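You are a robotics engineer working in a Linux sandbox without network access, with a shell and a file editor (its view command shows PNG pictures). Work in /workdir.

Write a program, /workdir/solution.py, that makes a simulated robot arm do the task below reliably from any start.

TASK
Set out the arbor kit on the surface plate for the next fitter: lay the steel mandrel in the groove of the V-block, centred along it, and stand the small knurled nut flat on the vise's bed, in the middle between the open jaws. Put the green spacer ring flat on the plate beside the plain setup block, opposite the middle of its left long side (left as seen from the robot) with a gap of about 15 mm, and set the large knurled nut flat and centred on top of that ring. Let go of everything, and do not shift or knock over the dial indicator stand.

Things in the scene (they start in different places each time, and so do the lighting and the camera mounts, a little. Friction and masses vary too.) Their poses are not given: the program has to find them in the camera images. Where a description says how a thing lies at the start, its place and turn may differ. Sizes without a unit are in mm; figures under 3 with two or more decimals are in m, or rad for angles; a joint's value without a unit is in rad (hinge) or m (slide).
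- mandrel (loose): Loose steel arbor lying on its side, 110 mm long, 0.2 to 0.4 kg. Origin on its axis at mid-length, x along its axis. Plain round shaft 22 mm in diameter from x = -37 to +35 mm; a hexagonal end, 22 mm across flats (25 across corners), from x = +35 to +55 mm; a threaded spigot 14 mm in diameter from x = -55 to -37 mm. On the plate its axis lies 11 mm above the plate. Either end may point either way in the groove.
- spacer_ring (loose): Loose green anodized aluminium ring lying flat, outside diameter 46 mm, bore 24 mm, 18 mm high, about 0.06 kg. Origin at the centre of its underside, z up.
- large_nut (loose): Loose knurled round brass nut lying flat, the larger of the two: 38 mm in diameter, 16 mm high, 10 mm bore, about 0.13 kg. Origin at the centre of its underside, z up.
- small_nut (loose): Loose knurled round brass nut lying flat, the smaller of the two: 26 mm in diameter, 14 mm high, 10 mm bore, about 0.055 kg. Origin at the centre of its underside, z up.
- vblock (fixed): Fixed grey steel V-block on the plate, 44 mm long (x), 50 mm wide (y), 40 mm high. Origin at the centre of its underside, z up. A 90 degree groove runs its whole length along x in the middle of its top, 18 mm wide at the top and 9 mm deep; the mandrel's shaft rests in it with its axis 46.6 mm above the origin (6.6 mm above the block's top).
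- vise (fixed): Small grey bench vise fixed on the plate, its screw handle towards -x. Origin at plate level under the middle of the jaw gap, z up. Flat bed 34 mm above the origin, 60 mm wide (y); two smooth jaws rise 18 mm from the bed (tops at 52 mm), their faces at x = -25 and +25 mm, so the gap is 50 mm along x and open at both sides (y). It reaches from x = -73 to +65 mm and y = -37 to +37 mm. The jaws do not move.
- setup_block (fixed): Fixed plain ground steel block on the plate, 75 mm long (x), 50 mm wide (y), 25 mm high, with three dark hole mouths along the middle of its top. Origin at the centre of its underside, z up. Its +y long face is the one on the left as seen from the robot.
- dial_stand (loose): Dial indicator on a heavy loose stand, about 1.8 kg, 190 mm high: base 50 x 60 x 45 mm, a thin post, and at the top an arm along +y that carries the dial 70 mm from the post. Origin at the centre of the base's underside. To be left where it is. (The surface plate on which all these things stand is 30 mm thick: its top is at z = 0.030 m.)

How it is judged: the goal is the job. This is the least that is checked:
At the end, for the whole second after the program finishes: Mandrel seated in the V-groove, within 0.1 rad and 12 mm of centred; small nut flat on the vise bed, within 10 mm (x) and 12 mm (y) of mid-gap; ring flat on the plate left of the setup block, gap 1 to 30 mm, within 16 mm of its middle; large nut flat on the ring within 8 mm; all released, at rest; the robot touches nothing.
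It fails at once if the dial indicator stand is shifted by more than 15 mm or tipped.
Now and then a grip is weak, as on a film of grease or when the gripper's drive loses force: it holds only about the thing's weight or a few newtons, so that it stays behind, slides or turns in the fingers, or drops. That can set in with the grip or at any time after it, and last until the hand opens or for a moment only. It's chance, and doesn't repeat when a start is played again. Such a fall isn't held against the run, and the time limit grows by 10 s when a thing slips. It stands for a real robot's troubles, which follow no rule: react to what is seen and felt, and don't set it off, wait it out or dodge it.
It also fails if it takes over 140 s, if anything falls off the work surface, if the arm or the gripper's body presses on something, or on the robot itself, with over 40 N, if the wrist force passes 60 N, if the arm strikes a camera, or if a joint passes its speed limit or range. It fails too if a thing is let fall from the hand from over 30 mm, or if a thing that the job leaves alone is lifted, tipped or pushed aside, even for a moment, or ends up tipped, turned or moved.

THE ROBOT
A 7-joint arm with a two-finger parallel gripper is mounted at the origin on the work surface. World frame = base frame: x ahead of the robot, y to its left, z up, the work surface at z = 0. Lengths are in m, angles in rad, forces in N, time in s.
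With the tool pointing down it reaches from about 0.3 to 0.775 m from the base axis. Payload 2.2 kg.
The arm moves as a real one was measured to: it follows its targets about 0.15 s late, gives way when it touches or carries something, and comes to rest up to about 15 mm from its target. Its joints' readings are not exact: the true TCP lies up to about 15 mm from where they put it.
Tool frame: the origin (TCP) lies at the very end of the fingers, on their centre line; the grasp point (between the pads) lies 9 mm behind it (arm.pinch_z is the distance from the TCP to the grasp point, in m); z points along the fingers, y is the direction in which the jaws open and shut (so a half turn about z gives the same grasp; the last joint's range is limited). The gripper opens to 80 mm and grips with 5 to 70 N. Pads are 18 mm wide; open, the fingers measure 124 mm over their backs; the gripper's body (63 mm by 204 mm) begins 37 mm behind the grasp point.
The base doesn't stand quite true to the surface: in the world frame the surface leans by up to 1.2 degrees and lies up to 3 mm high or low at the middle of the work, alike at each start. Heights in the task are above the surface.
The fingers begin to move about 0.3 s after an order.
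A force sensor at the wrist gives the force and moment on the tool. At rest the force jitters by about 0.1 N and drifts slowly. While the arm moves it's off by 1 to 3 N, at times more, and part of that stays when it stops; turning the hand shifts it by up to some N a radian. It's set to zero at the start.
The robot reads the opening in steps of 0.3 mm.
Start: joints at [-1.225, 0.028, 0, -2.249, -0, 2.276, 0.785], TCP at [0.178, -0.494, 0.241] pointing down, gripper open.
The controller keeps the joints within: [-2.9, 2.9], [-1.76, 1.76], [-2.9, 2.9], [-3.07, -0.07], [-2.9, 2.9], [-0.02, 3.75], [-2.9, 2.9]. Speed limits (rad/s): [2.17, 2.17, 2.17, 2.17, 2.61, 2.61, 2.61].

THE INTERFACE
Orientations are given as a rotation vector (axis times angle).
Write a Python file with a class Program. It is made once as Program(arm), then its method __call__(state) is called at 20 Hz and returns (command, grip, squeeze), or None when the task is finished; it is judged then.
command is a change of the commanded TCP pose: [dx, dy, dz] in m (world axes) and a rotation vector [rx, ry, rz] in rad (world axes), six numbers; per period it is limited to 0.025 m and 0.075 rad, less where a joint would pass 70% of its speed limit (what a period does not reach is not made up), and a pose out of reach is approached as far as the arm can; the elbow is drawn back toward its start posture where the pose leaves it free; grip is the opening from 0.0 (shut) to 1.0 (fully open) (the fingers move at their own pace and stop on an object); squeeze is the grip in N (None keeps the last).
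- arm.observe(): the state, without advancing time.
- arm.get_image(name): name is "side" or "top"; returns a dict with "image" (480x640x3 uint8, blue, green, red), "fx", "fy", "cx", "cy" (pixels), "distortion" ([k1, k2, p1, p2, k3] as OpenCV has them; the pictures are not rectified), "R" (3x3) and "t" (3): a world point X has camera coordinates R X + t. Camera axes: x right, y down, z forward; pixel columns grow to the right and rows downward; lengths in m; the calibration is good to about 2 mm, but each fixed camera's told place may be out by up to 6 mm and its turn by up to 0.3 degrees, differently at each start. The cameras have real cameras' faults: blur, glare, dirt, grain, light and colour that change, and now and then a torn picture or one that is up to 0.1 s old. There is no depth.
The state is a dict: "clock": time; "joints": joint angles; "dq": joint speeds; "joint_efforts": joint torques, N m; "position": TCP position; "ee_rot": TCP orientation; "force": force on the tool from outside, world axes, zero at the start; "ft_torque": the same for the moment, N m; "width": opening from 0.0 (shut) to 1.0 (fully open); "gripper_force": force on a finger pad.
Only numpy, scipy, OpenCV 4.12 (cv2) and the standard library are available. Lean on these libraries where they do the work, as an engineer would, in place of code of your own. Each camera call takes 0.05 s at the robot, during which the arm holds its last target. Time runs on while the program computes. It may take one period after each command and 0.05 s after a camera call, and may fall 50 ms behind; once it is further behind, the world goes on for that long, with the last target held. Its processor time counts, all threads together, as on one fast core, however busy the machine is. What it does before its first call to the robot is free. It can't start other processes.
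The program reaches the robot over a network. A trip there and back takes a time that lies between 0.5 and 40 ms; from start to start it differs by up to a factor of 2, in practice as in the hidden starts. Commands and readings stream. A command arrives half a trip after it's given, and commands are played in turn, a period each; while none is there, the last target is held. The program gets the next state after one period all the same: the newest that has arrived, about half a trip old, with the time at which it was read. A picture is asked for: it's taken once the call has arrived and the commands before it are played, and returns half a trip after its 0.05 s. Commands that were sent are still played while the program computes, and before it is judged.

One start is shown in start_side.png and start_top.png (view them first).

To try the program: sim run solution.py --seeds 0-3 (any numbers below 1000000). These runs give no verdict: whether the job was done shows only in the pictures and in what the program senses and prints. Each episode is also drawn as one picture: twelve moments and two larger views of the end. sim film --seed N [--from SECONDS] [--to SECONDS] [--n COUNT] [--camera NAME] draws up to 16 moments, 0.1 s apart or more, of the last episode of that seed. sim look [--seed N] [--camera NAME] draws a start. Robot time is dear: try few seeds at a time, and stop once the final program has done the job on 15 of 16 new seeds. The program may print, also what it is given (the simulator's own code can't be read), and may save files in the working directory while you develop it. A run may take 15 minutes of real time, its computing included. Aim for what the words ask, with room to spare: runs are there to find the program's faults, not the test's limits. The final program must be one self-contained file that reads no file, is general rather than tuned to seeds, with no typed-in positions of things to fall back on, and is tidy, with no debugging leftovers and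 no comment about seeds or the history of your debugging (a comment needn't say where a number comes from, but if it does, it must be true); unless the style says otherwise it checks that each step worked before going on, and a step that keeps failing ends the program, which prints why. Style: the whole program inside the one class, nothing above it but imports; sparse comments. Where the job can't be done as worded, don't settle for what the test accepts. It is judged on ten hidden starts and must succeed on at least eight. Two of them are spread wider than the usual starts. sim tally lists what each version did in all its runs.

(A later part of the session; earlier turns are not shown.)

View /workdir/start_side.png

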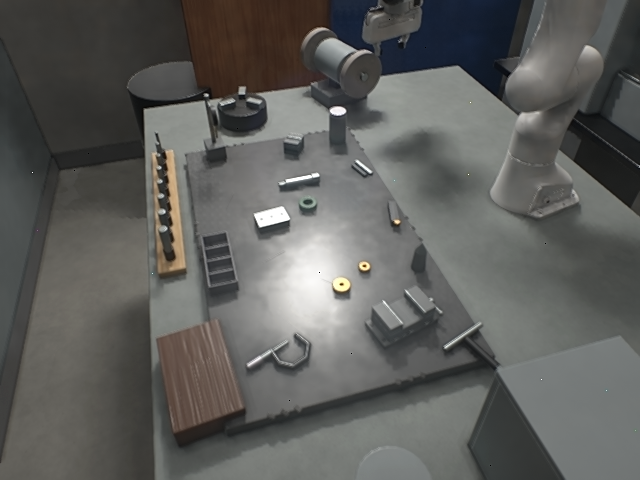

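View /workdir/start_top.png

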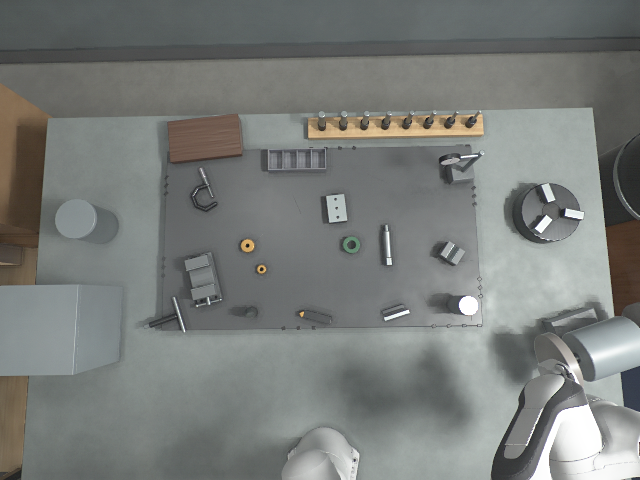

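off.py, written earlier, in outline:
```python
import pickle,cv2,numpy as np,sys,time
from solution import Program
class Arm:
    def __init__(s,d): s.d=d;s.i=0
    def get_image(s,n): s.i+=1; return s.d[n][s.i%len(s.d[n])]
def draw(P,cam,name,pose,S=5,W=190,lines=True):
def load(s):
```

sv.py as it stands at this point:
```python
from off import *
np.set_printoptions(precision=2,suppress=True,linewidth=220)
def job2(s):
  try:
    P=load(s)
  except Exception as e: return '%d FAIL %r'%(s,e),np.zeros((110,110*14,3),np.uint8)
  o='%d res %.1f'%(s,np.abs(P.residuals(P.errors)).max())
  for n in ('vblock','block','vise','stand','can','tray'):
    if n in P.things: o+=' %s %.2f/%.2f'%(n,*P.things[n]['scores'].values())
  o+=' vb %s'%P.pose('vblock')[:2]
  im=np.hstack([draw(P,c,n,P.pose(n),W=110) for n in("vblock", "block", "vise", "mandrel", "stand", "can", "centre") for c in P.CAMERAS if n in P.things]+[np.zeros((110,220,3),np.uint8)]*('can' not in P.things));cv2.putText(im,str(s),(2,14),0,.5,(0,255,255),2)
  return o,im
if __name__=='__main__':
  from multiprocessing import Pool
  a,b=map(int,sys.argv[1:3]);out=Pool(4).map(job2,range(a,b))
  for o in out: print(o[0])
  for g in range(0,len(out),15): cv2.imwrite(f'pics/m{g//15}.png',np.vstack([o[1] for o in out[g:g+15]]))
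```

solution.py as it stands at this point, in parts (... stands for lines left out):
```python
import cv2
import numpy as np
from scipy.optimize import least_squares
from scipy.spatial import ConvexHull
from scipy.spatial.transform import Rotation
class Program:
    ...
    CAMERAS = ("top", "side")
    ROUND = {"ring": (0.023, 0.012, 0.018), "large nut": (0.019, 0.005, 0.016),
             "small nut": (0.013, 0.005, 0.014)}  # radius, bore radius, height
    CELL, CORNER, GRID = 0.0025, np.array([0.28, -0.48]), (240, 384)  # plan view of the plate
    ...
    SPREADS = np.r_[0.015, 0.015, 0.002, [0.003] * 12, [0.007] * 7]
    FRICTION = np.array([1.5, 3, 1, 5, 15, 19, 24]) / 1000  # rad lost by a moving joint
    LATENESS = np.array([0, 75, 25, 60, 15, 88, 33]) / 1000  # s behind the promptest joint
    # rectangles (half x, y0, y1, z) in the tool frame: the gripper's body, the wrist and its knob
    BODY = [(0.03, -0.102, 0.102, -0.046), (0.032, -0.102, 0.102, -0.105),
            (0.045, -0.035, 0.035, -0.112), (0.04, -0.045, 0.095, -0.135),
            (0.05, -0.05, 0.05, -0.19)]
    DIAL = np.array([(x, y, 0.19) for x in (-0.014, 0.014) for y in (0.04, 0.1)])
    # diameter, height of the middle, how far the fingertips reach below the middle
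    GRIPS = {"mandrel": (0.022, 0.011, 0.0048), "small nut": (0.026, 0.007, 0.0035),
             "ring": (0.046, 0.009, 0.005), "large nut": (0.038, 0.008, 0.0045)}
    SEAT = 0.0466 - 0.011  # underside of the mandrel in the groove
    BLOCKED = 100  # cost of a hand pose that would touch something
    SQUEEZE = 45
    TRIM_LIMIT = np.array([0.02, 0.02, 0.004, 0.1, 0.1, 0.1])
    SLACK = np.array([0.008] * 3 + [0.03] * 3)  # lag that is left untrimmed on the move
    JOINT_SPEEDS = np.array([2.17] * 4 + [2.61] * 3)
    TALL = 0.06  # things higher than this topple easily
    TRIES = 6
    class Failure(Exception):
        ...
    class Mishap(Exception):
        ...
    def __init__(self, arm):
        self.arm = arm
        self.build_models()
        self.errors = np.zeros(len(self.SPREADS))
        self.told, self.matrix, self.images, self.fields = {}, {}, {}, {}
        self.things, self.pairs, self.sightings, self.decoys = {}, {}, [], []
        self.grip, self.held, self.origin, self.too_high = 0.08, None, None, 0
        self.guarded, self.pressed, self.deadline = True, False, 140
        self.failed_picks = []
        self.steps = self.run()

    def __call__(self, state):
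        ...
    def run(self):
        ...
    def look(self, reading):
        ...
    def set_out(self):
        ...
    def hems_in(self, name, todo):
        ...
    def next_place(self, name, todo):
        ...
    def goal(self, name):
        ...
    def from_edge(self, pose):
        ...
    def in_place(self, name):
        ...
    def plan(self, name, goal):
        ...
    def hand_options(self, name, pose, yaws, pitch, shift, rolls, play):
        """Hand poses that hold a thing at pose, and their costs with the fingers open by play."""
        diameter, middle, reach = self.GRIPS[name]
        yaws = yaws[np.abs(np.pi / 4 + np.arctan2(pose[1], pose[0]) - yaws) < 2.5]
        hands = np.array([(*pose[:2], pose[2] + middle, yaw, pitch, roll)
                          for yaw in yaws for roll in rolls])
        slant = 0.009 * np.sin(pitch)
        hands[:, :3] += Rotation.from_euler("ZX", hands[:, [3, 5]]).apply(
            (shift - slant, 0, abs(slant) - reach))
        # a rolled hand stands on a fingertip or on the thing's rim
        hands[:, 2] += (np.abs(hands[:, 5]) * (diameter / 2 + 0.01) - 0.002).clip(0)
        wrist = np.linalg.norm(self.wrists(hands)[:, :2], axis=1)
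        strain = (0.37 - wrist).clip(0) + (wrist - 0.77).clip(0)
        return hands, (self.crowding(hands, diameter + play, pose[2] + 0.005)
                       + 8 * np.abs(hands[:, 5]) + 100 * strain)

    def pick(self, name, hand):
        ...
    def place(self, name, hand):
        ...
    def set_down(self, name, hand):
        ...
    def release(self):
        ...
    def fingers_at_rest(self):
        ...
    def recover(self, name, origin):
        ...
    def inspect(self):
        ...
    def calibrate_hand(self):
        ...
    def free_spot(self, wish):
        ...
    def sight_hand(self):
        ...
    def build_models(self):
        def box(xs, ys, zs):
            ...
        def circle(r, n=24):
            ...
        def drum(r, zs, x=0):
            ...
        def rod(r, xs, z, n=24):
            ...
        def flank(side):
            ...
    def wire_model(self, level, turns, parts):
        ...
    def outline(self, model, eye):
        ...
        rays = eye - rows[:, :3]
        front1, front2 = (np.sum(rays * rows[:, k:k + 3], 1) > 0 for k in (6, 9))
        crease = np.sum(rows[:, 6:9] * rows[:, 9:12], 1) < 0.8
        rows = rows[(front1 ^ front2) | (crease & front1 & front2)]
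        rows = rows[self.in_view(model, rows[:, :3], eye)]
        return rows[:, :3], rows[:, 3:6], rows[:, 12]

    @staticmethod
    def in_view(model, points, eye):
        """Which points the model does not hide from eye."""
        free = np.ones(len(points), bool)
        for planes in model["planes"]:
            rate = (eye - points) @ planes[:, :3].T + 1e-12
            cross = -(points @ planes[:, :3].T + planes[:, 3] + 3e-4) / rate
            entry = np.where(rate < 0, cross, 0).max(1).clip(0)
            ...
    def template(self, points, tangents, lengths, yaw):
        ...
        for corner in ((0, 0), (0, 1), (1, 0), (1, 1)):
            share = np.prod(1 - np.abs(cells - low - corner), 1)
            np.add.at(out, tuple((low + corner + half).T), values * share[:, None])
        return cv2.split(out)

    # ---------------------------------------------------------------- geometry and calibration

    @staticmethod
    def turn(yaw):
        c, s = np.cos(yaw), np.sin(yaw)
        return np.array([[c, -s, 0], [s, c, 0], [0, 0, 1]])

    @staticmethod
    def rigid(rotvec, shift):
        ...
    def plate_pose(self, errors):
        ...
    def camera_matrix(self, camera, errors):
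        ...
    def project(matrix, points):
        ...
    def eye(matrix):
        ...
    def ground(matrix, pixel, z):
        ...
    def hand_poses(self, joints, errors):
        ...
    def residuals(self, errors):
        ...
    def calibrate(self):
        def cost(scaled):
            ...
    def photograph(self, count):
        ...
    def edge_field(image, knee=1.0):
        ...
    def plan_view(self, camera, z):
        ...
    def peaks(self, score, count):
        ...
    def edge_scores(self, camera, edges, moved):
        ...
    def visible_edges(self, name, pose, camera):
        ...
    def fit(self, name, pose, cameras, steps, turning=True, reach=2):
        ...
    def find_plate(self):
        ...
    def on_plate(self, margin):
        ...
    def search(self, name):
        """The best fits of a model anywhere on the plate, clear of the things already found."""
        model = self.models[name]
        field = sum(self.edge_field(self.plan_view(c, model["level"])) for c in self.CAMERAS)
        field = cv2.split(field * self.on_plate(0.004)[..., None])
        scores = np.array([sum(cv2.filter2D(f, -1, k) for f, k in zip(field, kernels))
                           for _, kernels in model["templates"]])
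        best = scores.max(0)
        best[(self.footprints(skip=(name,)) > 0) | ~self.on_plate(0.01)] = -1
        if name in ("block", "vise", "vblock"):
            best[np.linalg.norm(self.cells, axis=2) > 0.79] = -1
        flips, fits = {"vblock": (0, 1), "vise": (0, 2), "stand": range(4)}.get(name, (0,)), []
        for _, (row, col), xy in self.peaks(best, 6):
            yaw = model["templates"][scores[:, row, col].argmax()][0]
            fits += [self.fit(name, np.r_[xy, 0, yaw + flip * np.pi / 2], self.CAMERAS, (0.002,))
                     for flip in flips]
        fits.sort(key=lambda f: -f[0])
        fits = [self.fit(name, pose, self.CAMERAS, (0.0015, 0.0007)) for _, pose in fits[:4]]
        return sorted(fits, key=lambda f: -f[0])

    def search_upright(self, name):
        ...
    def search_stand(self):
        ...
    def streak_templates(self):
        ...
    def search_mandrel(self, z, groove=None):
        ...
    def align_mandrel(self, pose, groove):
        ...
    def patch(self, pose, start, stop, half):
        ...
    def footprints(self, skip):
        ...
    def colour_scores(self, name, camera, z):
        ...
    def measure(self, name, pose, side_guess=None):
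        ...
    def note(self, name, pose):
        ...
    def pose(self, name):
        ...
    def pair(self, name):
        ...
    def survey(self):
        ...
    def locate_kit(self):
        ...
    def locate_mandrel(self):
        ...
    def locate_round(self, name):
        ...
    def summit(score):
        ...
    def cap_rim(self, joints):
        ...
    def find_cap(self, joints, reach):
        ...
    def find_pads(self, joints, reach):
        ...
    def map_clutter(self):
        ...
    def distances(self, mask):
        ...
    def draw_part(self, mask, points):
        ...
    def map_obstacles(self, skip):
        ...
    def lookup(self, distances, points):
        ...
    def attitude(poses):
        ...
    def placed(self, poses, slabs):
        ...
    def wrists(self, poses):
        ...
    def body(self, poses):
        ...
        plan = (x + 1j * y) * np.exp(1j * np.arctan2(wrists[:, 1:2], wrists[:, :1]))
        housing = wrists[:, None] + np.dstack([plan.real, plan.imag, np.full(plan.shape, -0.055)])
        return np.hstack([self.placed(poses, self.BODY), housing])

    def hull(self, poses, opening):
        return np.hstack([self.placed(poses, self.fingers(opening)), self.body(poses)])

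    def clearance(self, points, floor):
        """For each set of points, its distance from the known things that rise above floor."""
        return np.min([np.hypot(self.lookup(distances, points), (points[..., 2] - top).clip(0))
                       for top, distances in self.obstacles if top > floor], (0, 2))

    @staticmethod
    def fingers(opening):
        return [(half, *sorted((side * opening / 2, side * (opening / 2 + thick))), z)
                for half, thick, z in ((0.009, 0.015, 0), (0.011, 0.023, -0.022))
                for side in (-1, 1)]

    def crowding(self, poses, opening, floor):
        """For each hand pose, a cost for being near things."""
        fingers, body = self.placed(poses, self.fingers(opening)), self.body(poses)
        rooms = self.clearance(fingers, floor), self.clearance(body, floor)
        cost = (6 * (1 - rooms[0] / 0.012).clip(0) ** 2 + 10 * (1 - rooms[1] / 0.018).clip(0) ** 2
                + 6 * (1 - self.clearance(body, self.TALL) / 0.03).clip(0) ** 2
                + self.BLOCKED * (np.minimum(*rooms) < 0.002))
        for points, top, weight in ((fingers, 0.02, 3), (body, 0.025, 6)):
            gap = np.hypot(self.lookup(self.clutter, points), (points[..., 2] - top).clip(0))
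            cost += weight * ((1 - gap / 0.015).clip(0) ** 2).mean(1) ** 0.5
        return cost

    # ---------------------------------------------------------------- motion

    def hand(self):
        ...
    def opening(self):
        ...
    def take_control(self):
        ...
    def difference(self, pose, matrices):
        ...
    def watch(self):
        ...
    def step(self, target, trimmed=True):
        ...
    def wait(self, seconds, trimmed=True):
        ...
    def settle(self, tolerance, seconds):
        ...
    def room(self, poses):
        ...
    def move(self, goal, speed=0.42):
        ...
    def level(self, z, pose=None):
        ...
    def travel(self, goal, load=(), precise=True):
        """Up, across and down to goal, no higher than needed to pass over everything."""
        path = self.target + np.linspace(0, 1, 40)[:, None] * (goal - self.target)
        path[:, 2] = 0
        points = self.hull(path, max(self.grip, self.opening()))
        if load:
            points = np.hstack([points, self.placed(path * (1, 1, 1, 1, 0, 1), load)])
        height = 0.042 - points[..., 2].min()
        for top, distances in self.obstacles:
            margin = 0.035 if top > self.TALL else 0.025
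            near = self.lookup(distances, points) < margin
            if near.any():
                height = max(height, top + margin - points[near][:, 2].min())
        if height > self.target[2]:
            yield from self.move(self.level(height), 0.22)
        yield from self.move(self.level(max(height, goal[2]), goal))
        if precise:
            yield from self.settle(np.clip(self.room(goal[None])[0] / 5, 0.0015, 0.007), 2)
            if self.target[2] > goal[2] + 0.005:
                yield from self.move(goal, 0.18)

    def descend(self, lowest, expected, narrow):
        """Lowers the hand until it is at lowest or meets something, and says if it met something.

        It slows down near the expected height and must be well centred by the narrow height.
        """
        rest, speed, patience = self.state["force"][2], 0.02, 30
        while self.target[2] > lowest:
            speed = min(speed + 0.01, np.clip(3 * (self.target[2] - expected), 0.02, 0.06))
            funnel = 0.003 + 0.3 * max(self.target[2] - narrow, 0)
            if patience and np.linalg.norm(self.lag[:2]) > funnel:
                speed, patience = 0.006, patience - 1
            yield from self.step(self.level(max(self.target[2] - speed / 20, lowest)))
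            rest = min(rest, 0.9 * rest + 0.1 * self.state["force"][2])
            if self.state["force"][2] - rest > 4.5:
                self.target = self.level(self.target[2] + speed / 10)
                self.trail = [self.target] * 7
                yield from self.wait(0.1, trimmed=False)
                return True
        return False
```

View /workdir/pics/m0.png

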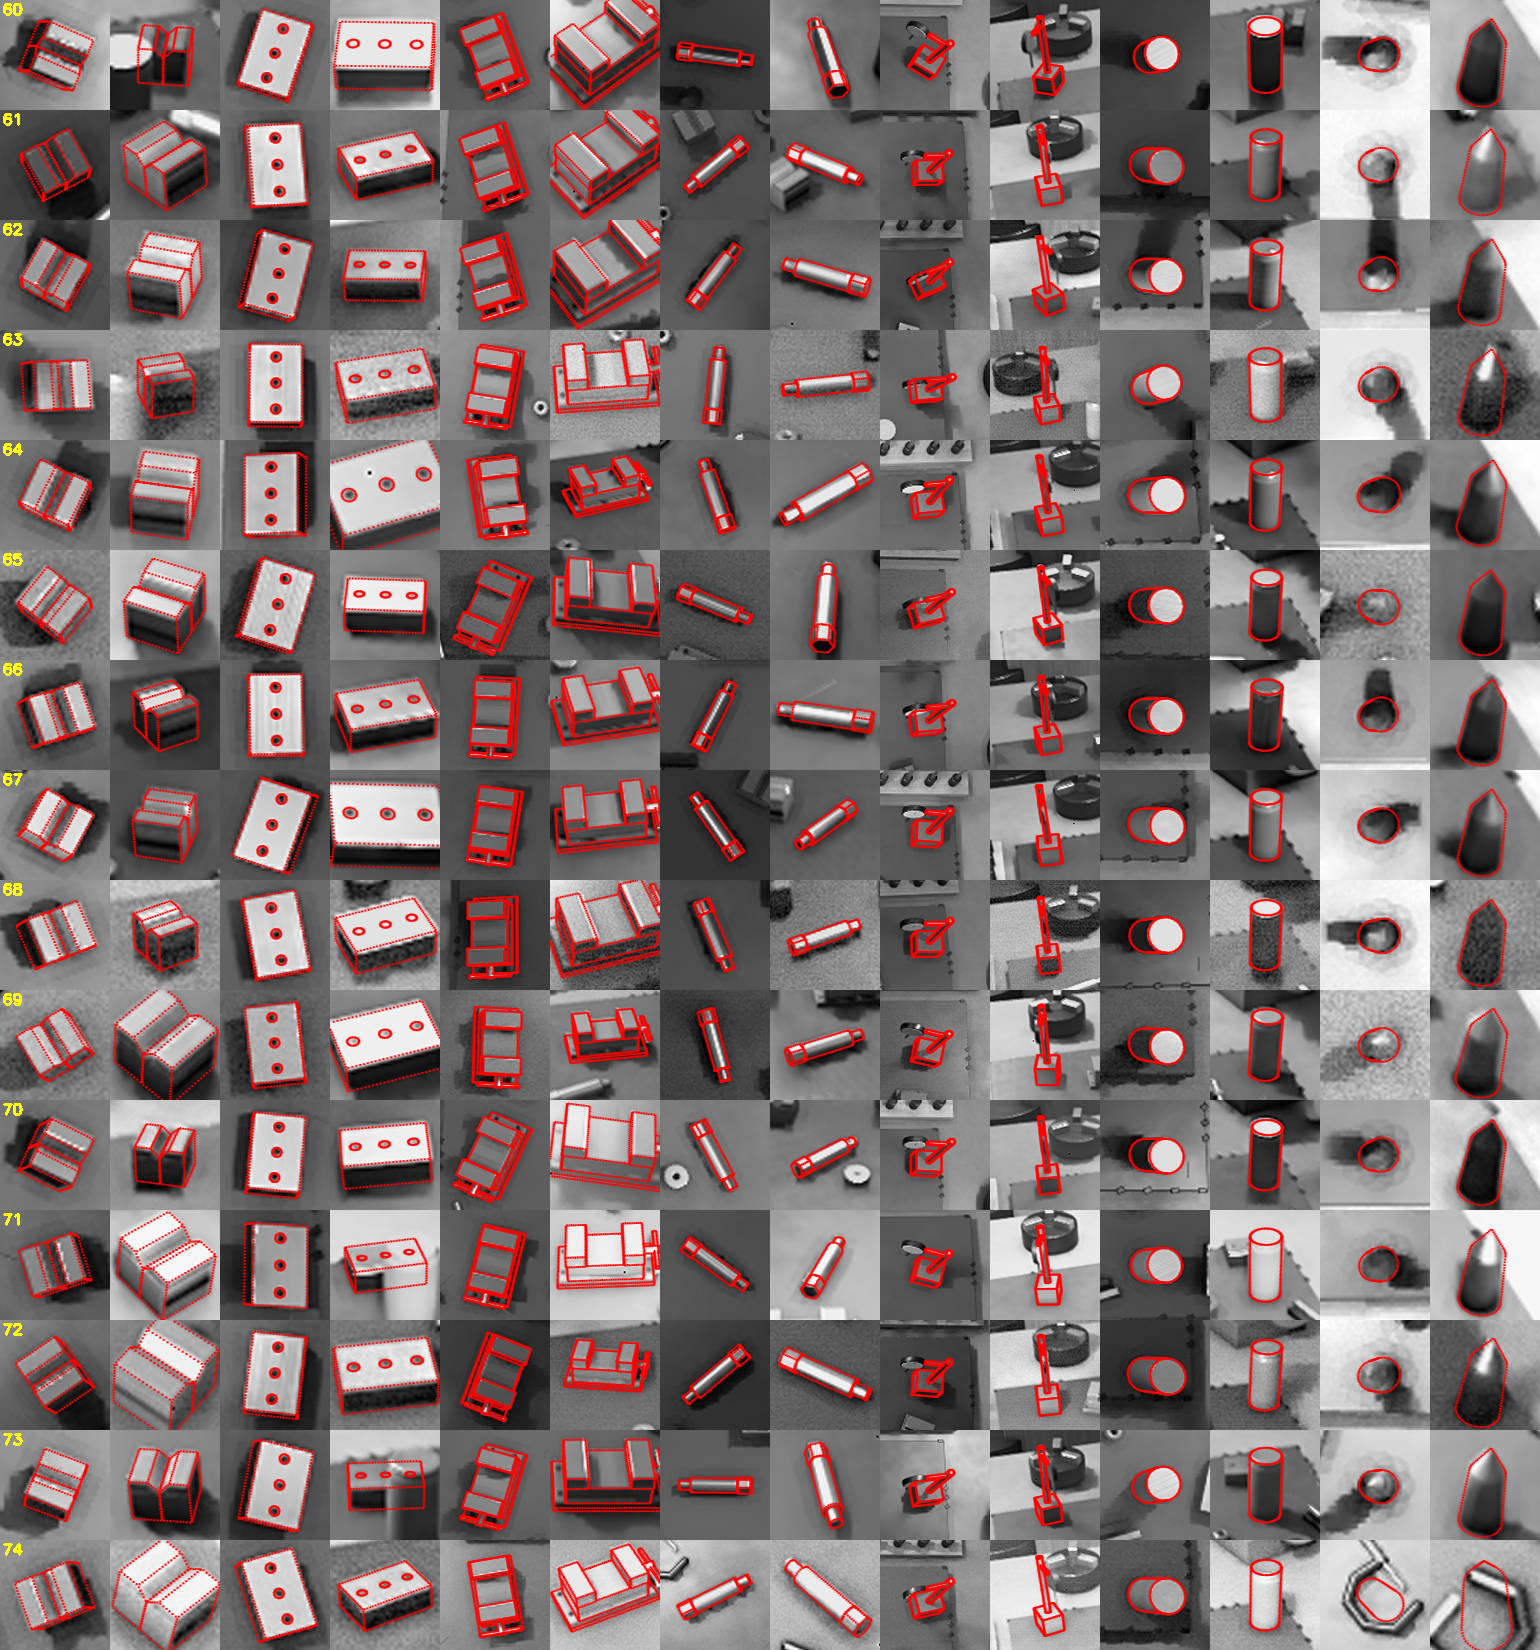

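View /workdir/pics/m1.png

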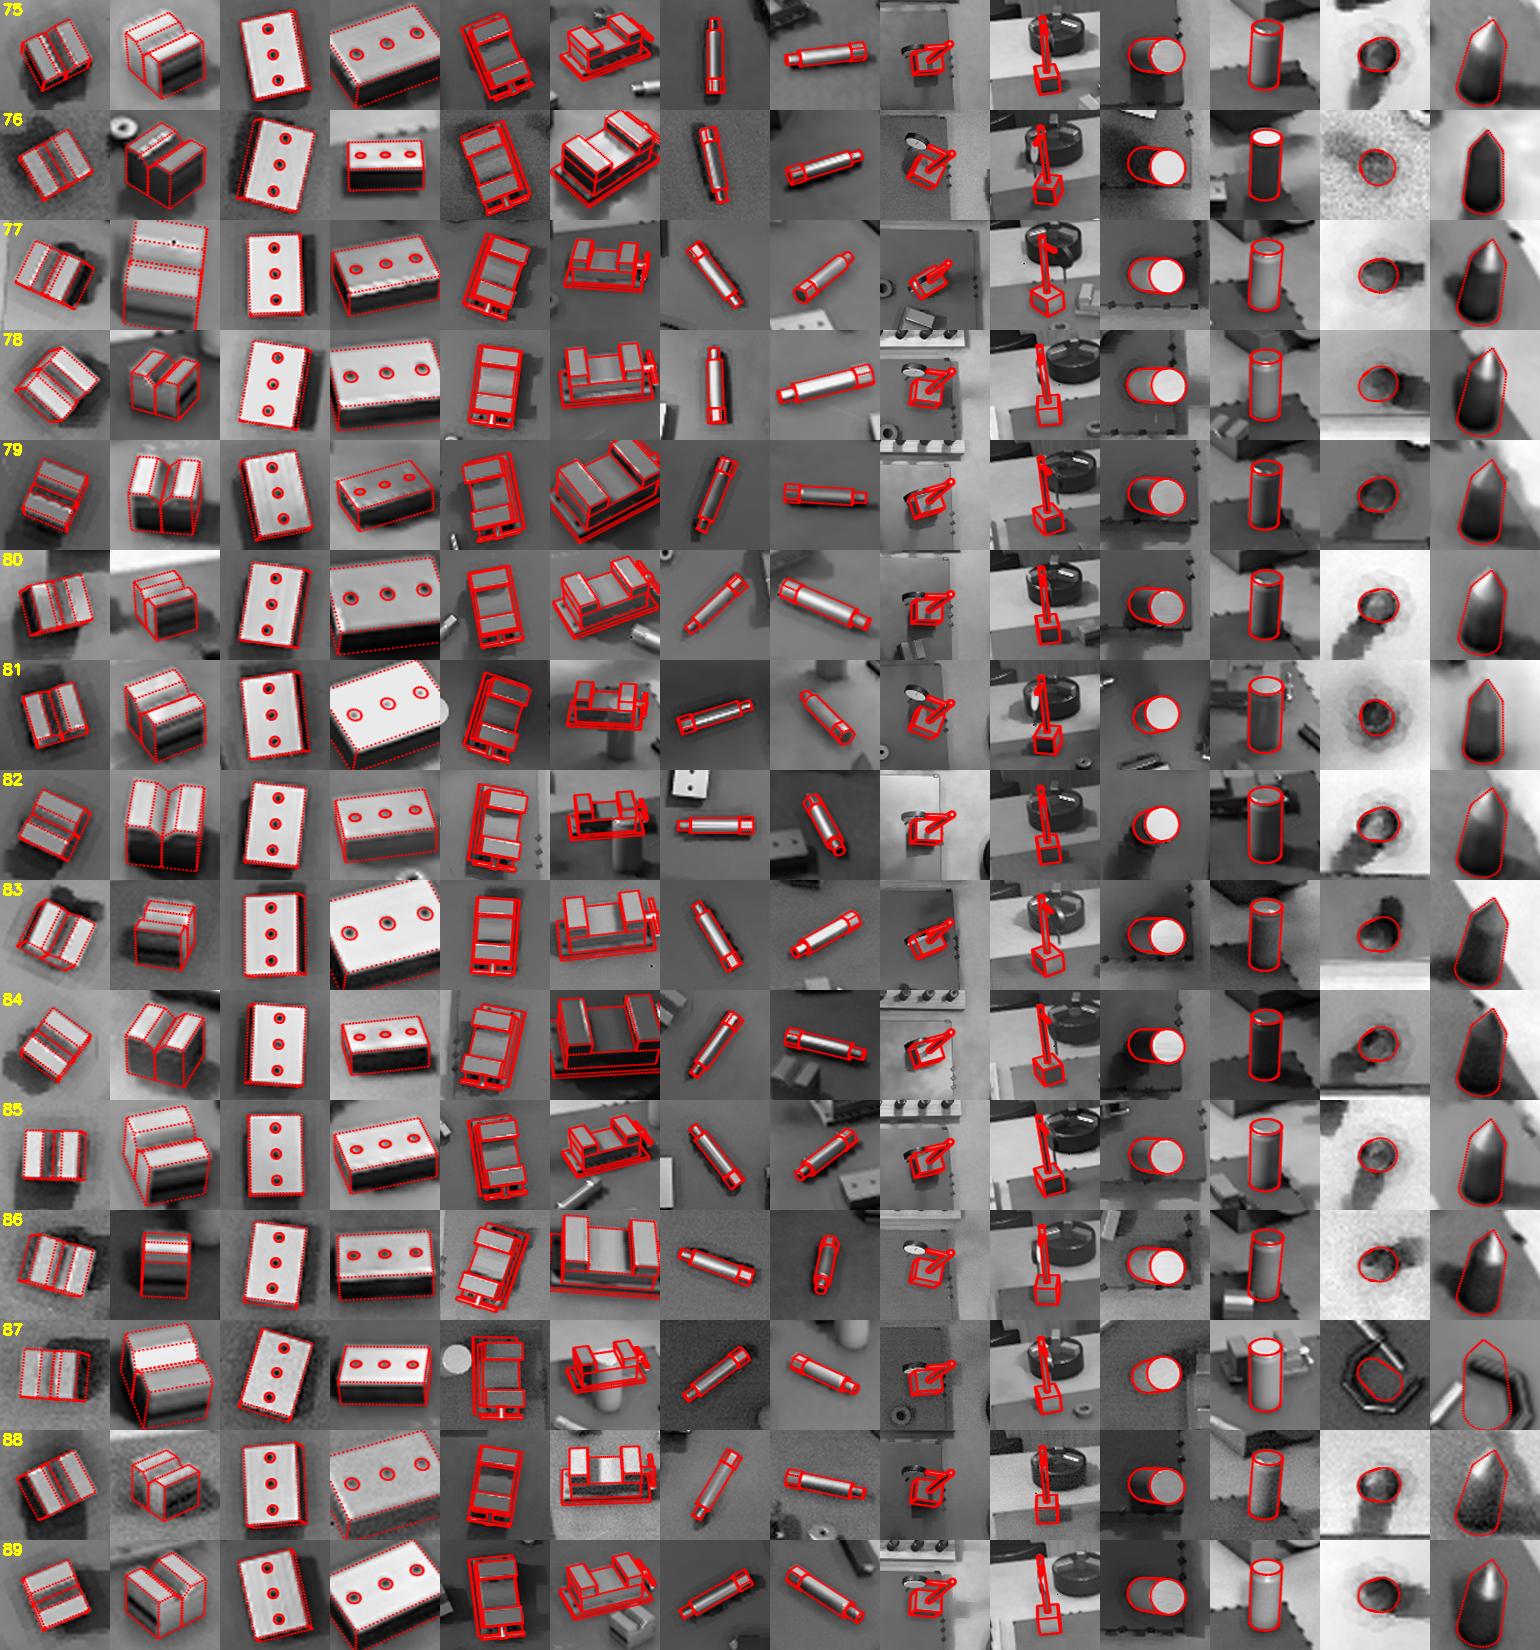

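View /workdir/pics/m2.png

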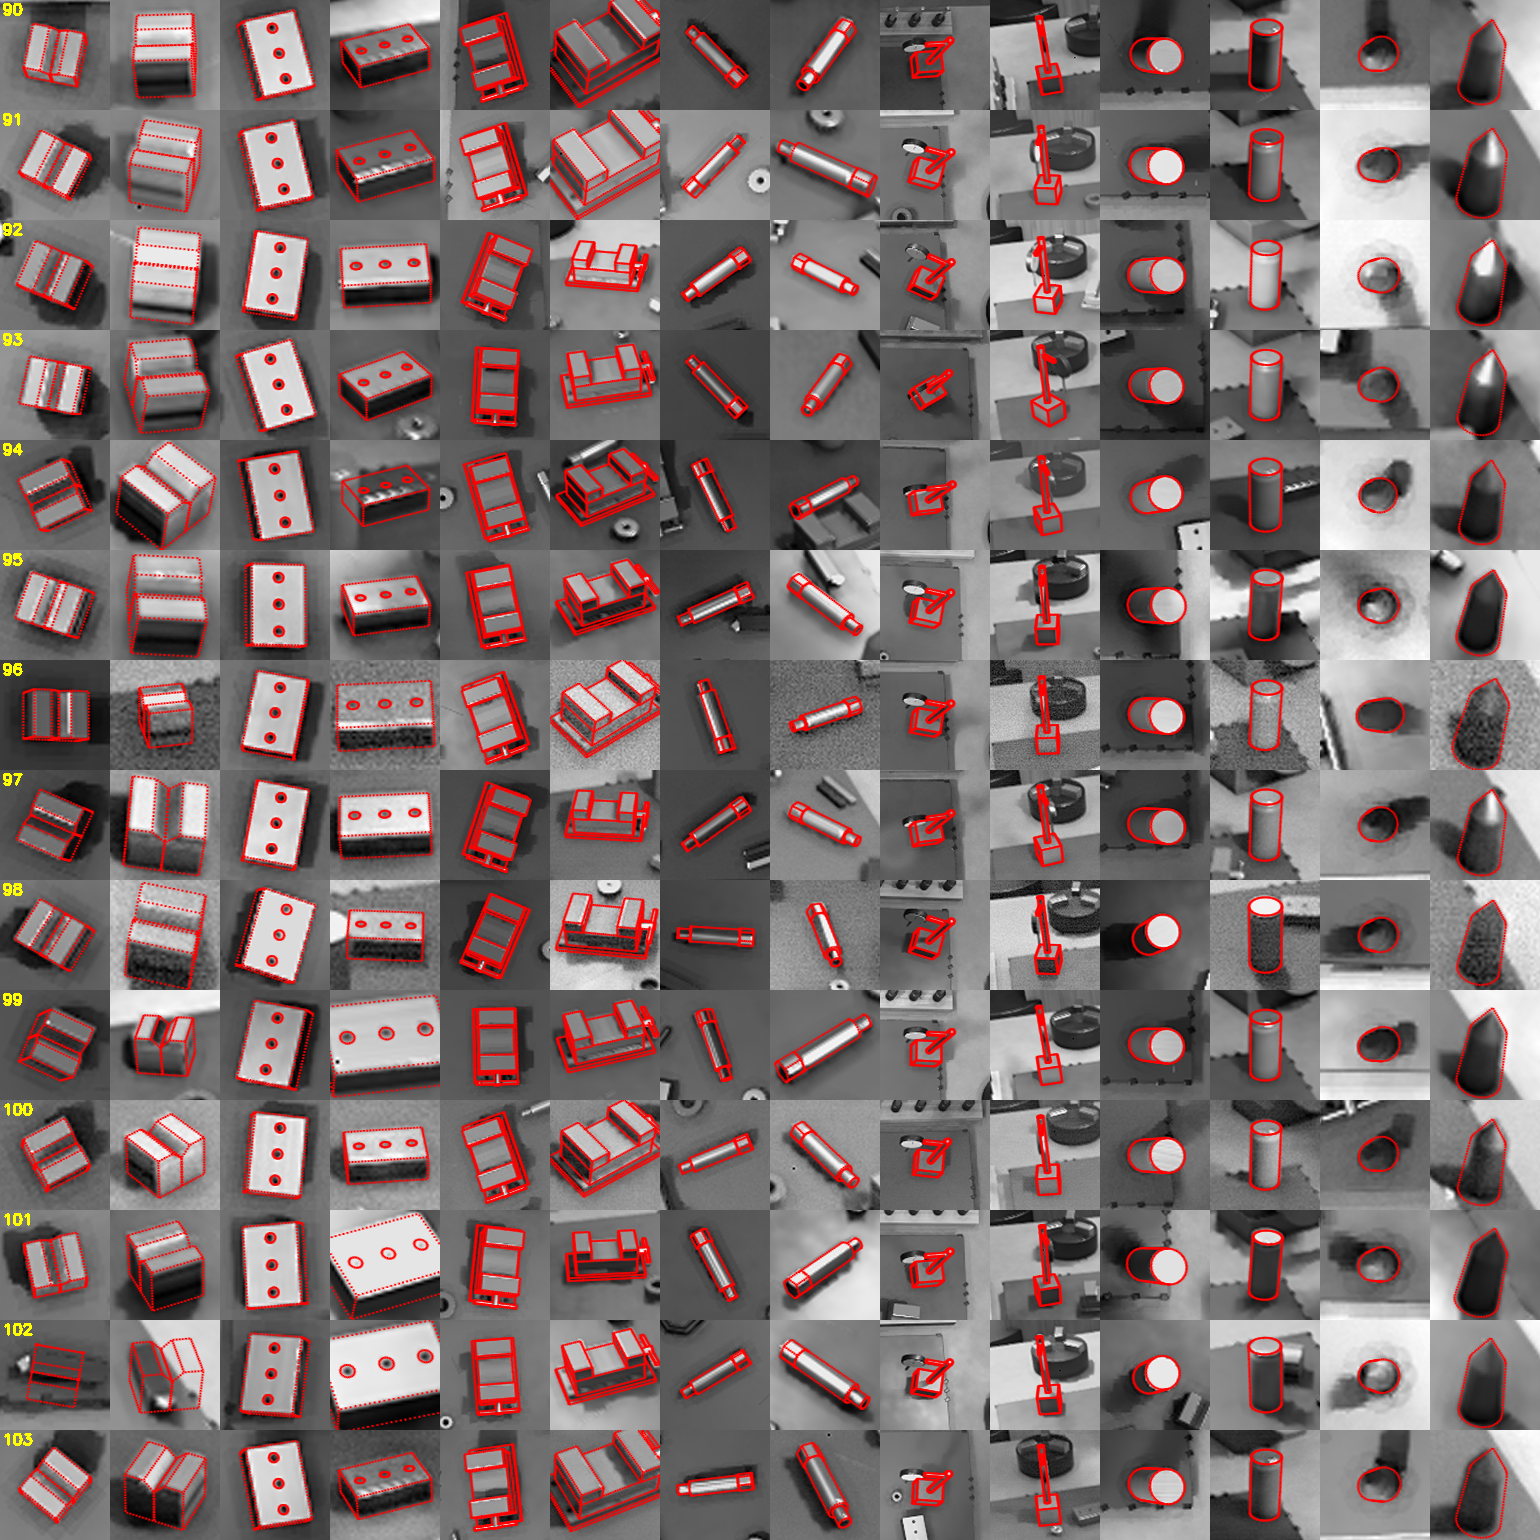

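```bash
cd /workdir && export OMP_NUM_THREADS=1 OPENBLAS_NUM_THREADS=1 && cat > dg.py <<'E'
from off import *
np.set_printoptions(precision=3,suppress=True,linewidth=220)
for s in (21,32,35,69,71,73,82,93):
    P=load(s);g=P.goal('ring');o=''
    for n in P.things:
        if n in('ring','block'):continue
        P.map_obstacles(skip=P.things.keys()-{n});c=P.clearance(g[None,None,:3],0)[0]
        if c<.04:o+=' %s %.0f'%(n,c*1e3)
    print(s,o)
for s in (74,87): P=load(s);print(s,P.pose('centre'),P.pose("centre's rival"))
P=load(102);del P.things['vblock']
for f in P.search('vblock'): print(f)
xy=P.ground(P.matrix['top'],[403*640/600,(953-675)*640/600],.04)
for y in np.arange(0,3.1,.25):
    print([P.fit('vblock',np.r_[xy,0,y],c,(.002,.0015,.0007)) for c in (P.CAMERAS,('top',))])
P=load(103);st=P.pose('stand');print(st,(P.pose('small nut')-st)[:3]@P.turn(st[3]),(P.pose('block')-st)[:3]@P.turn(st[3]))
o=[]
for s in(103,77,93,60,64,95):
  P=load(s);st=P.pose('stand');r=[]
  for c in P.CAMERAS:
    M=P.matrix[c];m=P.project(M,st[:3]+[0,.04,.12]);S=3 if c=='top' else 2.6;A=np.array([[S,0,160-S*m[0]],[0,S,160-S*m[1]]])
    im=cv2.warpAffine(P.arm.d[c][0]['image'],A,(320,320),flags=cv2.INTER_CUBIC)
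    im=cv2.cvtColor(cv2.warpAffine(P.images[c][...,0],A,(320,320),flags=cv2.INTER_CUBIC).clip(0,255).astype(np.uint8),8)
    for z in(0,-.05):
      for u in P.project(M,(P.DIAL+[0,0,z])@P.turn(st[3]).T+st[:3]): cv2.circle(im,tuple((A@np.r_[u,1]).astype(int)),2,(0,255*(z<0),255),-1)
    r.append(im)
  o.append(np.vstack(r))
cv2.imwrite('pics/z.png',np.hstack(o))
E
python3 dg.py
```

View /workdir/pics/z.png

```text
21  large nut 16
32  small nut 0
35  large nut 20
69  large nut 25
71  can 18
73  can 19
82  small nut 0
93  large nut 0
74 [0.682 0.345 0.    0.   ] [0.41  0.215 0.    0.   ]
87 [0.682 0.317 0.    0.   ] [0.368 0.193 0.    0.   ]
(np.float64(0.44668931408831203), array([ 0.413, -0.311,  0.   ,  2.718]))
(np.float64(0.31689042482094554), array([0.357, 0.004, 0.   , 1.534]))
(np.float64(0.24724387967771122), array([ 0.355, -0.181,  0.   ,  1.588]))
(np.float64(0.24655810189120567), array([0.362, 0.022, 0.   , 1.421]))
[(np.float64(0.365235228786619), array([ 0.41 , -0.308,  0.   , -0.21 ])), (np.float64(0.3379615209234377), array([ 0.411, -0.309,  0.   , -0.21 ]))]
[(np.float64(0.1658679491772558), array([ 0.418, -0.301,  0.   ,  0.22 ])), (np.float64(0.16536452841180832), array([ 0.417, -0.301,  0.   ,  0.217]))]
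[(np.float64(0.12881449678056064), array([ 0.417, -0.312,  0.   ,  0.343])), (np.float64(-0.0062730391448034065), array([ 0.418, -0.305,  0.   ,  0.692]))]
[(np.float64(0.13635293190805084), array([ 0.411, -0.314,  0.   ,  0.96 ])), (np.float64(0.09146569395684206), array([ 0.411, -0.314,  0.   ,  0.96 ]))]
[(np.float64(0.1286334759068931), array([ 0.411, -0.314,  0.   ,  0.963])), (np.float64(0.09495444481486369), array([ 0.41 , -0.314,  0.   ,  0.992]))]
[(np.float64(0.15054933610113175), array([ 0.417, -0.314,  0.   ,  1.195])), (np.float64(0.09978835591803527), array([ 0.409, -0.313,  0.   ,  1.04 ]))]
[(np.float64(0.04157646549132693), array([ 0.418, -0.31 ,  0.   ,  1.34 ])), (np.float64(0.04559590050313202), array([ 0.41 , -0.304,  0.   ,  1.57 ]))]
[(np.float64(0.116118698035151), array([ 0.406, -0.307,  0.   ,  1.795])), (np.float64(0.001686407206559111), array([ 0.409, -0.304,  0.   ,  1.575]))]
[(np.float64(0.13882670053506807), array([ 0.411, -0.309,  0.   ,  1.95 ])), (np.float64(0.08809579976702994), array([ 0.414, -0.307,  0.   ,  1.845]))]
[(np.float64(0.31387040775991415), array([ 0.413, -0.311,  0.   ,  2.46 ])), (np.float64(0.42504609690414263), array([ 0.413, -0.31 ,  0.   ,  2.46 ]))]
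[(np.float64(0.4543341410076153), array([ 0.413, -0.312,  0.   ,  2.71 ])), (np.float64(0.5486277124887339), array([ 0.413, -0.311,  0.   ,  2.673]))]
[(np.float64(0.43804430514464565), array([ 0.413, -0.311,  0.   ,  2.712])), (np.float64(0.5410542176624712), array([ 0.413, -0.311,  0.   ,  2.712]))]
[(np.float64(0.4192502464291238), array([ 0.413, -0.31 ,  0.   ,  2.84 ])), (np.float64(0.4827462003974631), array([ 0.413, -0.311,  0.   ,  2.79 ]))]
[ 0.669 -0.304  0.    -0.087] [-0.014  0.071  0.   ] [-0.098  0.025  0.   ]
```

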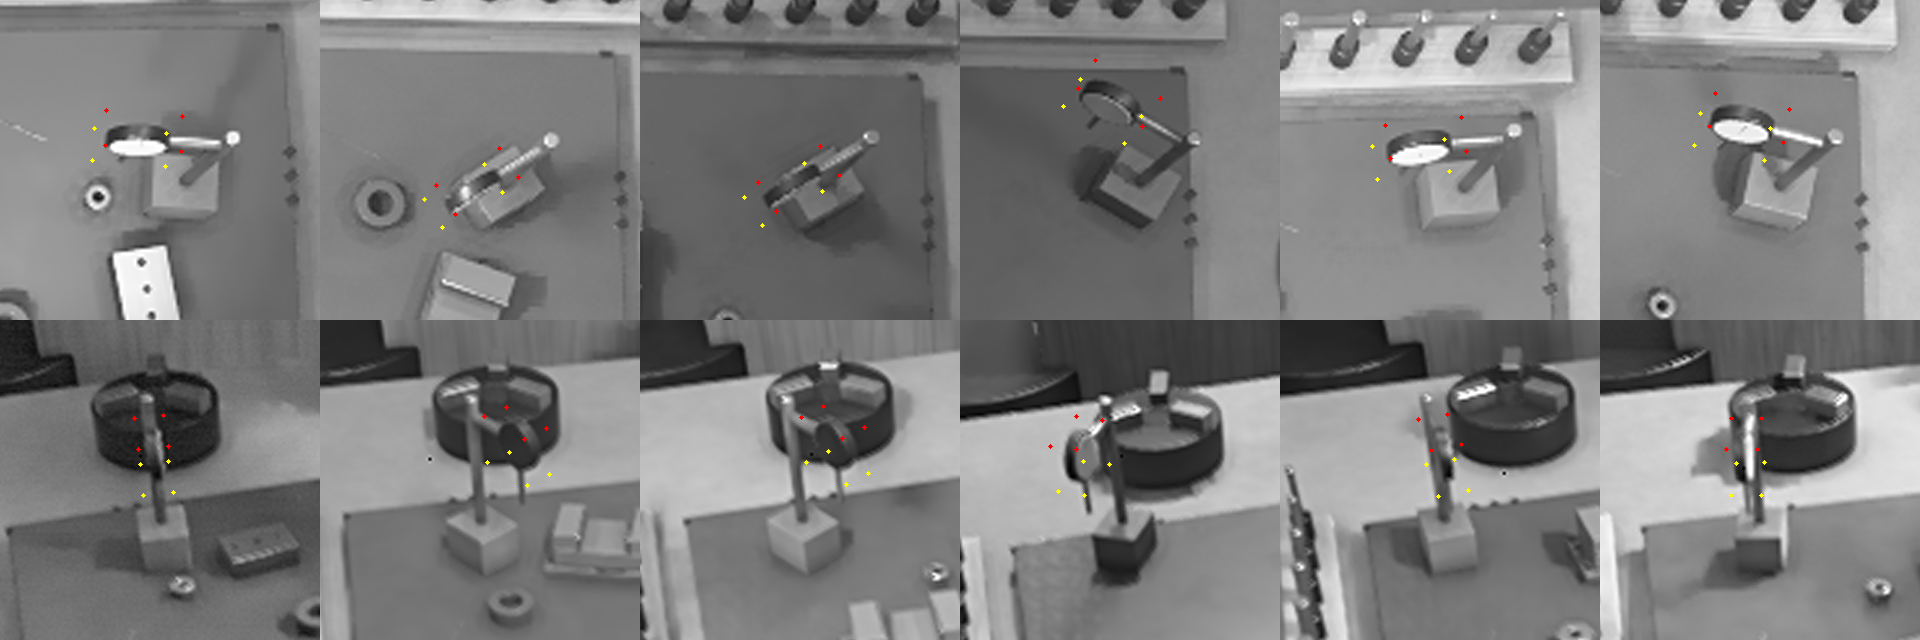

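```bash
cd /workdir && export OMP_NUM_THREADS=1 OPENBLAS_NUM_THREADS=1 && cat > dl.py <<'E'
from off import *
from multiprocessing import Pool
import itertools
G=list(itertools.product((-10,-8,-6,-4),(4,6,8,10),(22,24,26),(168,171,174)))
def j(s):
    P=load(s);st=P.pose('stand');o=[]
    for x0,x1,r,z in G:
        part=[(x,70+r*np.cos(a),z+r*np.sin(a)) for x in(x0,x1) for a in np.arange(24)*np.pi/12]
        P.models['d']=P.wire_model(z+r,False,[part]);o.append(P.fit('d',st,P.CAMERAS,(1e-6,),False,0)[0])
    return o
r=np.mean(Pool(4).map(j,range(60,92)),0)
for k in np.argsort(-r)[:6]: print(G[k],r[k])
for s in(71,73):
    P=load(s);b=P.pose('block');print(s,b,(P.pose('can')-P.goal('ring'))[:3]@P.turn(b[3]))
E
python3 dl.py
```

```text
(-6, 6, 24, 168) 0.4476793775360859
(-8, 6, 24, 168) 0.42720420728056513
(-6, 6, 26, 168) 0.4254426487547727
(-6, 8, 24, 168) 0.4237093001684996
(-6, 6, 22, 168) 0.42282717591751257
(-6, 4, 24, 168) 0.4169014323053866
71 [ 0.39778747 -0.38385361  0.         -0.0675    ] [0.00055992 0.04319264 0.        ]
73 [ 0.44066795 -0.35385948  0.          2.91705973] [ 0.02091784 -0.03819967  0.        ]
```

```bash
cd /workdir && export OMP_NUM_THREADS=1 OPENBLAS_NUM_THREADS=1 && cp solution.py v10.py && cat > e5.py <<'E'
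exec(open('ed.py').read())
rep('(x, y, 0.19) for x in (-0.014, 0.014) for y in (0.04, 0.1)','(x, y, 0.192) for x in (-0.008, 0.008) for y in (0.044, 0.096)')
rep('for _, (row, col), xy in self.peaks(best, 6):','for _, (row, col), xy in self.peaks(best, 16 if name == "vblock" else 6):')
save()
E
python3 e5.py; python3 sv.py 102 103; python3 off.py 103 104; cat > d3.py <<'E'
from off import *
np.set_printoptions(precision=3,suppress=True,linewidth=220)
P=load(103);P.map_obstacles(skip=('small nut',));p=P.pose('small nut');print(p,P.pose('stand'))
for pitch in (.3,.45,.6,.75,.9):
  for sh in (0,-.004,.004):
    for sg in (1,-1):
      h,c=P.hand_options('small nut',p,np.arange(-31,46)*.1,sg*pitch,sh,(0,.1,-.1),.024);k=c.argmin()
      if c[k]<100: print(sg*pitch,sh,h[k],'%.1f'%c[k],P.clearance(P.placed(h[k:k+1],P.fingers(.05)),.005),P.clearance(P.body(h[k:k+1]),.005))
E
python3 d3.py
```

```text
102 res 1.4 vblock 0.54/0.25 block 0.78/0.73 vise 0.59/0.49 stand 0.64/0.42 can 0.71/0.56 tray 0.79/0.63 vb [ 0.41 -0.31]
103 res 1.3 11 | man 0.3 [the hand has no room to move the small n] rin 1.4 lar 1.2
[ 0.662 -0.233  0.     0.   ] [ 0.669 -0.304  0.    -0.087]
```

```bash
cd /workdir && export OMP_NUM_THREADS=1 OPENBLAS_NUM_THREADS=1 && cat > d3.py <<'E'
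from off import *
np.set_printoptions(precision=3,suppress=True,linewidth=220)
P=load(103);P.map_obstacles(skip=('small nut',));p=P.pose('small nut');ob=P.obstacles
for pitch in (.45,.6,.75,.9):
  for sh in (0,-.004,.004):
    for sg in (1,-1):
      P.obstacles=ob
      h,c=P.hand_options('small nut',p,np.arange(-31,46)*.1,sg*pitch,sh,(0,),.024)
      b=P.clearance(P.body(h),.005);P.obstacles=[o for o in ob if o[0]<.15];f=P.clearance(P.placed(h,P.fingers(.05)),.005);k=np.minimum(b,f).argmax()
      print(sg*pitch,sh,h[k],'%.1f %.1f'%(b[k]*1e3,f[k]*1e3))
E
python3 d3.py
```

```text
0.45 0 [ 0.663 -0.229  0.007 -2.     0.45   0.   ] 0.0 9.9
-0.45 0 [ 0.66  -0.236  0.007 -2.    -0.45   0.   ] 0.0 14.3
0.45 -0.004 [ 0.665 -0.225  0.007 -2.     0.45   0.   ] 0.0 13.8
-0.45 -0.004 [ 0.662 -0.232  0.007 -2.    -0.45   0.   ] 0.0 18.2
0.45 0.004 [ 0.662 -0.233  0.007 -2.     0.45   0.   ] 0.0 5.9
-0.45 0.004 [ 0.659 -0.24   0.007 -2.    -0.45   0.   ] 0.0 10.3
0.6 0 [ 0.664 -0.228  0.009 -2.     0.6    0.   ] 0.0 9.1
-0.6 0 [ 0.66  -0.237  0.009 -2.    -0.6    0.   ] 0.0 13.8
0.6 -0.004 [ 0.666 -0.224  0.009 -2.     0.6    0.   ] 0.0 13.0
-0.6 -0.004 [ 0.661 -0.234  0.009 -2.    -0.6    0.   ] 0.0 17.8
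0.6 0.004 [ 0.662 -0.232  0.009 -2.     0.6    0.   ] 0.0 5.1
-0.6 0.004 [ 0.658 -0.241  0.009 -2.    -0.6    0.   ] 0.0 9.8
0.75 0 [ 0.664 -0.227  0.01  -2.     0.75   0.   ] 0.0 8.5
-0.75 0 [ 0.659 -0.238  0.01  -2.    -0.75   0.   ] 0.0 13.6
0.75 -0.004 [ 0.666 -0.223  0.01  -2.     0.75   0.   ] 0.0 12.5
-0.75 -0.004 [ 0.661 -0.234  0.01  -2.    -0.75   0.   ] 0.0 17.5
0.75 0.004 [ 0.663 -0.231  0.01  -2.     0.75   0.   ] 0.0 4.7
-0.75 0.004 [ 0.658 -0.242  0.01  -2.    -0.75   0.   ] 0.0 9.6
0.9 0 [ 0.665 -0.226  0.011 -2.     0.9    0.   ] 0.0 8.5
-0.9 0 [ 0.659 -0.239  0.011 -2.    -0.9    0.   ] 0.0 13.6
0.9 -0.004 [ 0.666 -0.222  0.011 -2.     0.9    0.   ] 0.0 12.4
-0.9 -0.004 [ 0.663 -0.235  0.011 -1.1   -0.9    0.   ] 0.1 3.7
0.9 0.004 [ 0.663 -0.23   0.011 -2.     0.9    0.   ] 0.0 4.6
-0.9 0.004 [ 0.657 -0.243  0.011 -2.    -0.9    0.   ] 0.0 9.7
```

```bash
cd /workdir && export OMP_NUM_THREADS=1 OPENBLAS_NUM_THREADS=1 && cat > e6.py <<'E'
exec(open('ed.py').read())
rep('''    # diameter, height''','''    PLUNGER = 0.085  # there is free space under the dial up to this height
    # diameter, height''')
between('''    def clearance(self''','''    @staticmethod
    def fingers''','''    def clearance(self, points, floor):
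        """For each set of points, its distance from the known things that rise above floor."""
        z, rooms = points[..., 2], []
        for top, distances in self.obstacles:
            if top > floor:
                gap = np.maximum(z - top, self.PLUNGER - z if top == self.DIAL[0, 2] else 0)
                rooms.append(np.hypot(self.lookup(distances, points), gap.clip(0)))
        return np.min(rooms, (0, 2))

    def under_dial(self, poses):
        """Which hand poses cannot be reached from straight above because of the dial."""
        points = self.hull(poses, 0.05)
        beside = self.lookup(dict(self.obstacles)[self.DIAL[0, 2]], points)
        return ((beside < 0.012) & (points[..., 2] < self.DIAL[0, 2])).any(1)

    def drawn_back(self, poses):
        """Hand poses moved level, the way the hand leans."""
        lean = (self.wrists(poses) - poses[:, :3])[:, :2]
        return poses + np.pad(0.06 * lean / (np.hypot(*lean.T)[:, None] + 0.01), ((0, 0), (0, 4)))

''')
rep('''        return hands, (self.crowding(hands, diameter + play, pose[2] + 0.005)
                       + 8 * np.abs(hands[:, 5]) + 100 * strain)''','''        cost = self.crowding(hands, diameter + play, pose[2] + 0.005)
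        under = self.under_dial(hands)
        if under.any():
            raised = hands[under] + (0, 0, 0.035, 0, 0, 0)
            back = self.drawn_back(raised)
            cost[under] += 2 + self.BLOCKED * self.under_dial(back) + np.max(
                [self.crowding(way, diameter + play, 0) for way in (raised, back)], 0)
        return hands, cost + 8 * np.abs(hands[:, 5]) + 100 * strain''')
rep('''        """Up, across and down to goal, no higher than needed to pass over everything."""
''','''        """Up, across and down to goal, no higher than needed to pass over everything."""
        if self.under_dial(self.target[None])[0]:
            yield from self.move(self.level(max(self.target[2], self.low + 0.035)), 0.07)
            yield from self.move(self.drawn_back(self.target[None])[0], 0.1)
        last, sliding = goal, self.under_dial(goal[None])[0]
        if sliding:
            goal = self.drawn_back(goal[None])[0]
''')
rep('''                yield from self.move(goal, 0.18)
''','''                yield from self.move(goal, 0.18)
        if sliding:
            yield from self.move(last, 0.08)
            yield from self.settle(0.003, 1)
''')
rep('''        rest, speed, patience =''','''        self.low = expected
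        rest, speed, patience =''')
rep('''        self.failed_picks = []''','''        self.failed_picks, self.low = [], 0''')
save()
E
cp solution.py v11.py; python3 off.py 0 104 > a.txt; python3 e6.py; python3 off.py 0 104 > b.txt; python3 - <<'E'
import re
for a,b in zip(open('a.txt'),open('b.txt')):
    f=lambda x:re.sub(r' t\d\.\d','',x)
    if f(a)!=f(b): print(a,b)
E
```

```text
 8 res 1.6 11 | man 10.5(p0.60 r0.00 0.00 s19 rm 11 49 t0.7) sma 0.1 rin 0.6 lar 0.7
  8 res 1.6 11 | man 8.0(p0.60 r0.10 0.00 s19 rm 29 49 t2.5) sma 0.1 rin 0.6 lar 0.7

17 res 1.6 11 | man 0.1 sma 0.3 rin 5.1(p-0.30 r0.00 -0.11 s2 rm 35 17 t2.1) lar 3.1(p-0.30 r0.00 0.00 s2 rm 17 23 t1.3)
 17 res 1.6 11 | man 0.1 sma 0.3 rin 5.0(p-0.30 r0.00 -0.11 s2 rm 33 17 t2.4) lar 3.1(p-0.30 r0.00 0.00 s2 rm 17 23 t1.6)

27 res 1.4 11 | man 0.1 sma 3.8(p-0.30 r0.00 0.00 s2 rm 13 23 t0.4) rin 1.2 lar 0.1
 27 res 1.4 11 | man 0.1 sma 2.9(p-0.30 r0.00 0.00 s2 rm 13 23 t1.1) rin 1.2 lar 0.1

31 res 1.0 11 | man 0.2 sma 2.8(p0.00 r0.00 0.00 s0 rm 30 14 t0.4) rin 0.2 lar 2.0(p0.30 r0.00 0.00 s2 rm 23 43 t1.1)
 31 res 1.0 11 | man 0.2 sma 2.8(p0.00 r0.00 0.00 s0 rm 30 14 t0.6) rin 0.2 lar 1.4

40 res 1.9 11 | man 0.2 sma 0.2 rin 2.2(p0.00 r0.00 0.00 s0 rm 36 17 t1.2) lar 7.1(p-0.60 r0.00 0.00 s5 rm 14 22 t1.5)
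 40 res 1.9 11 | man 0.2 sma 0.2 rin 2.2(p0.00 r0.00 0.00 s0 rm 36 17 t1.5) lar 8.4(p-0.60 r0.00 0.00 s5 rm 14 22 t2.6)

48 res 1.1 11 | man 0.3 sma 0.7 rin 3.6(p-0.45 r0.00 0.00 s3 rm 22 41 t1.0) lar 1.4
 48 res 1.1 11 | man 0.3 sma 0.7 rin 3.0(p-0.30 r0.00 0.00 s2 rm 17 16 t2.2) lar 1.4

62 res 1.2 12 | man 0.2 sma 0.0 rin 3.4(p0.45 r0.00 0.00 s3 rm 28 20 t1.7) lar 2.3(p0.00 r0.00 -0.22 s0 rm 40 28 t0.9)
 62 res 1.2 12 | man 0.2 sma 0.0 rin 1.9(p0.30 r0.00 0.00 s2 rm 27 29 t2.8) lar 2.3(p0.15 r0.00 0.00 s1 rm 39 23 t2.3)

67 res 1.5 11 | man 1.0 sma 1.8(p0.00 r0.00 0.00 s0 rm 11 31 t0.3) rin 0.2 lar 0.1
 67 res 1.5 11 | man 1.0 sma 1.7(p0.15 r0.00 0.00 s1 rm 14 27 t0.4) rin 0.2 lar 0.1

76 res 1.3 11 | man 1.4 sma 2.4(p-0.15 r0.00 -0.11 s1 rm 16 21 t0.4) rin 1.9(p0.00 r0.00 0.00 s0 rm 12 25 t0.8) lar 0.1
 76 res 1.3 11 | man 1.0 sma 2.4(p-0.15 r0.00 -0.11 s1 rm 16 21 t0.5) rin 1.9(p0.00 r0.00 0.00 s0 rm 12 25 t0.9) lar 0.1

77 res 1.4 11 | man 0.2 sma 0.7 rin 2.7(p0.30 r0.00 0.00 s2 rm 17 28 t1.3) lar 0.2
 77 res 1.4 11 | man 0.2 sma 0.7 rin 2.0(p0.30 r0.00 0.00 s2 rm 22 28 t2.2) lar 0.2

103 res 1.3 11 | man 0.3 [the hand has no room to move the small n] rin 1.4 lar 1.2
 103 res 1.3 11 | man 0.3 [the hand has no room to move the small n] rin 1.3 lar 1.2
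```

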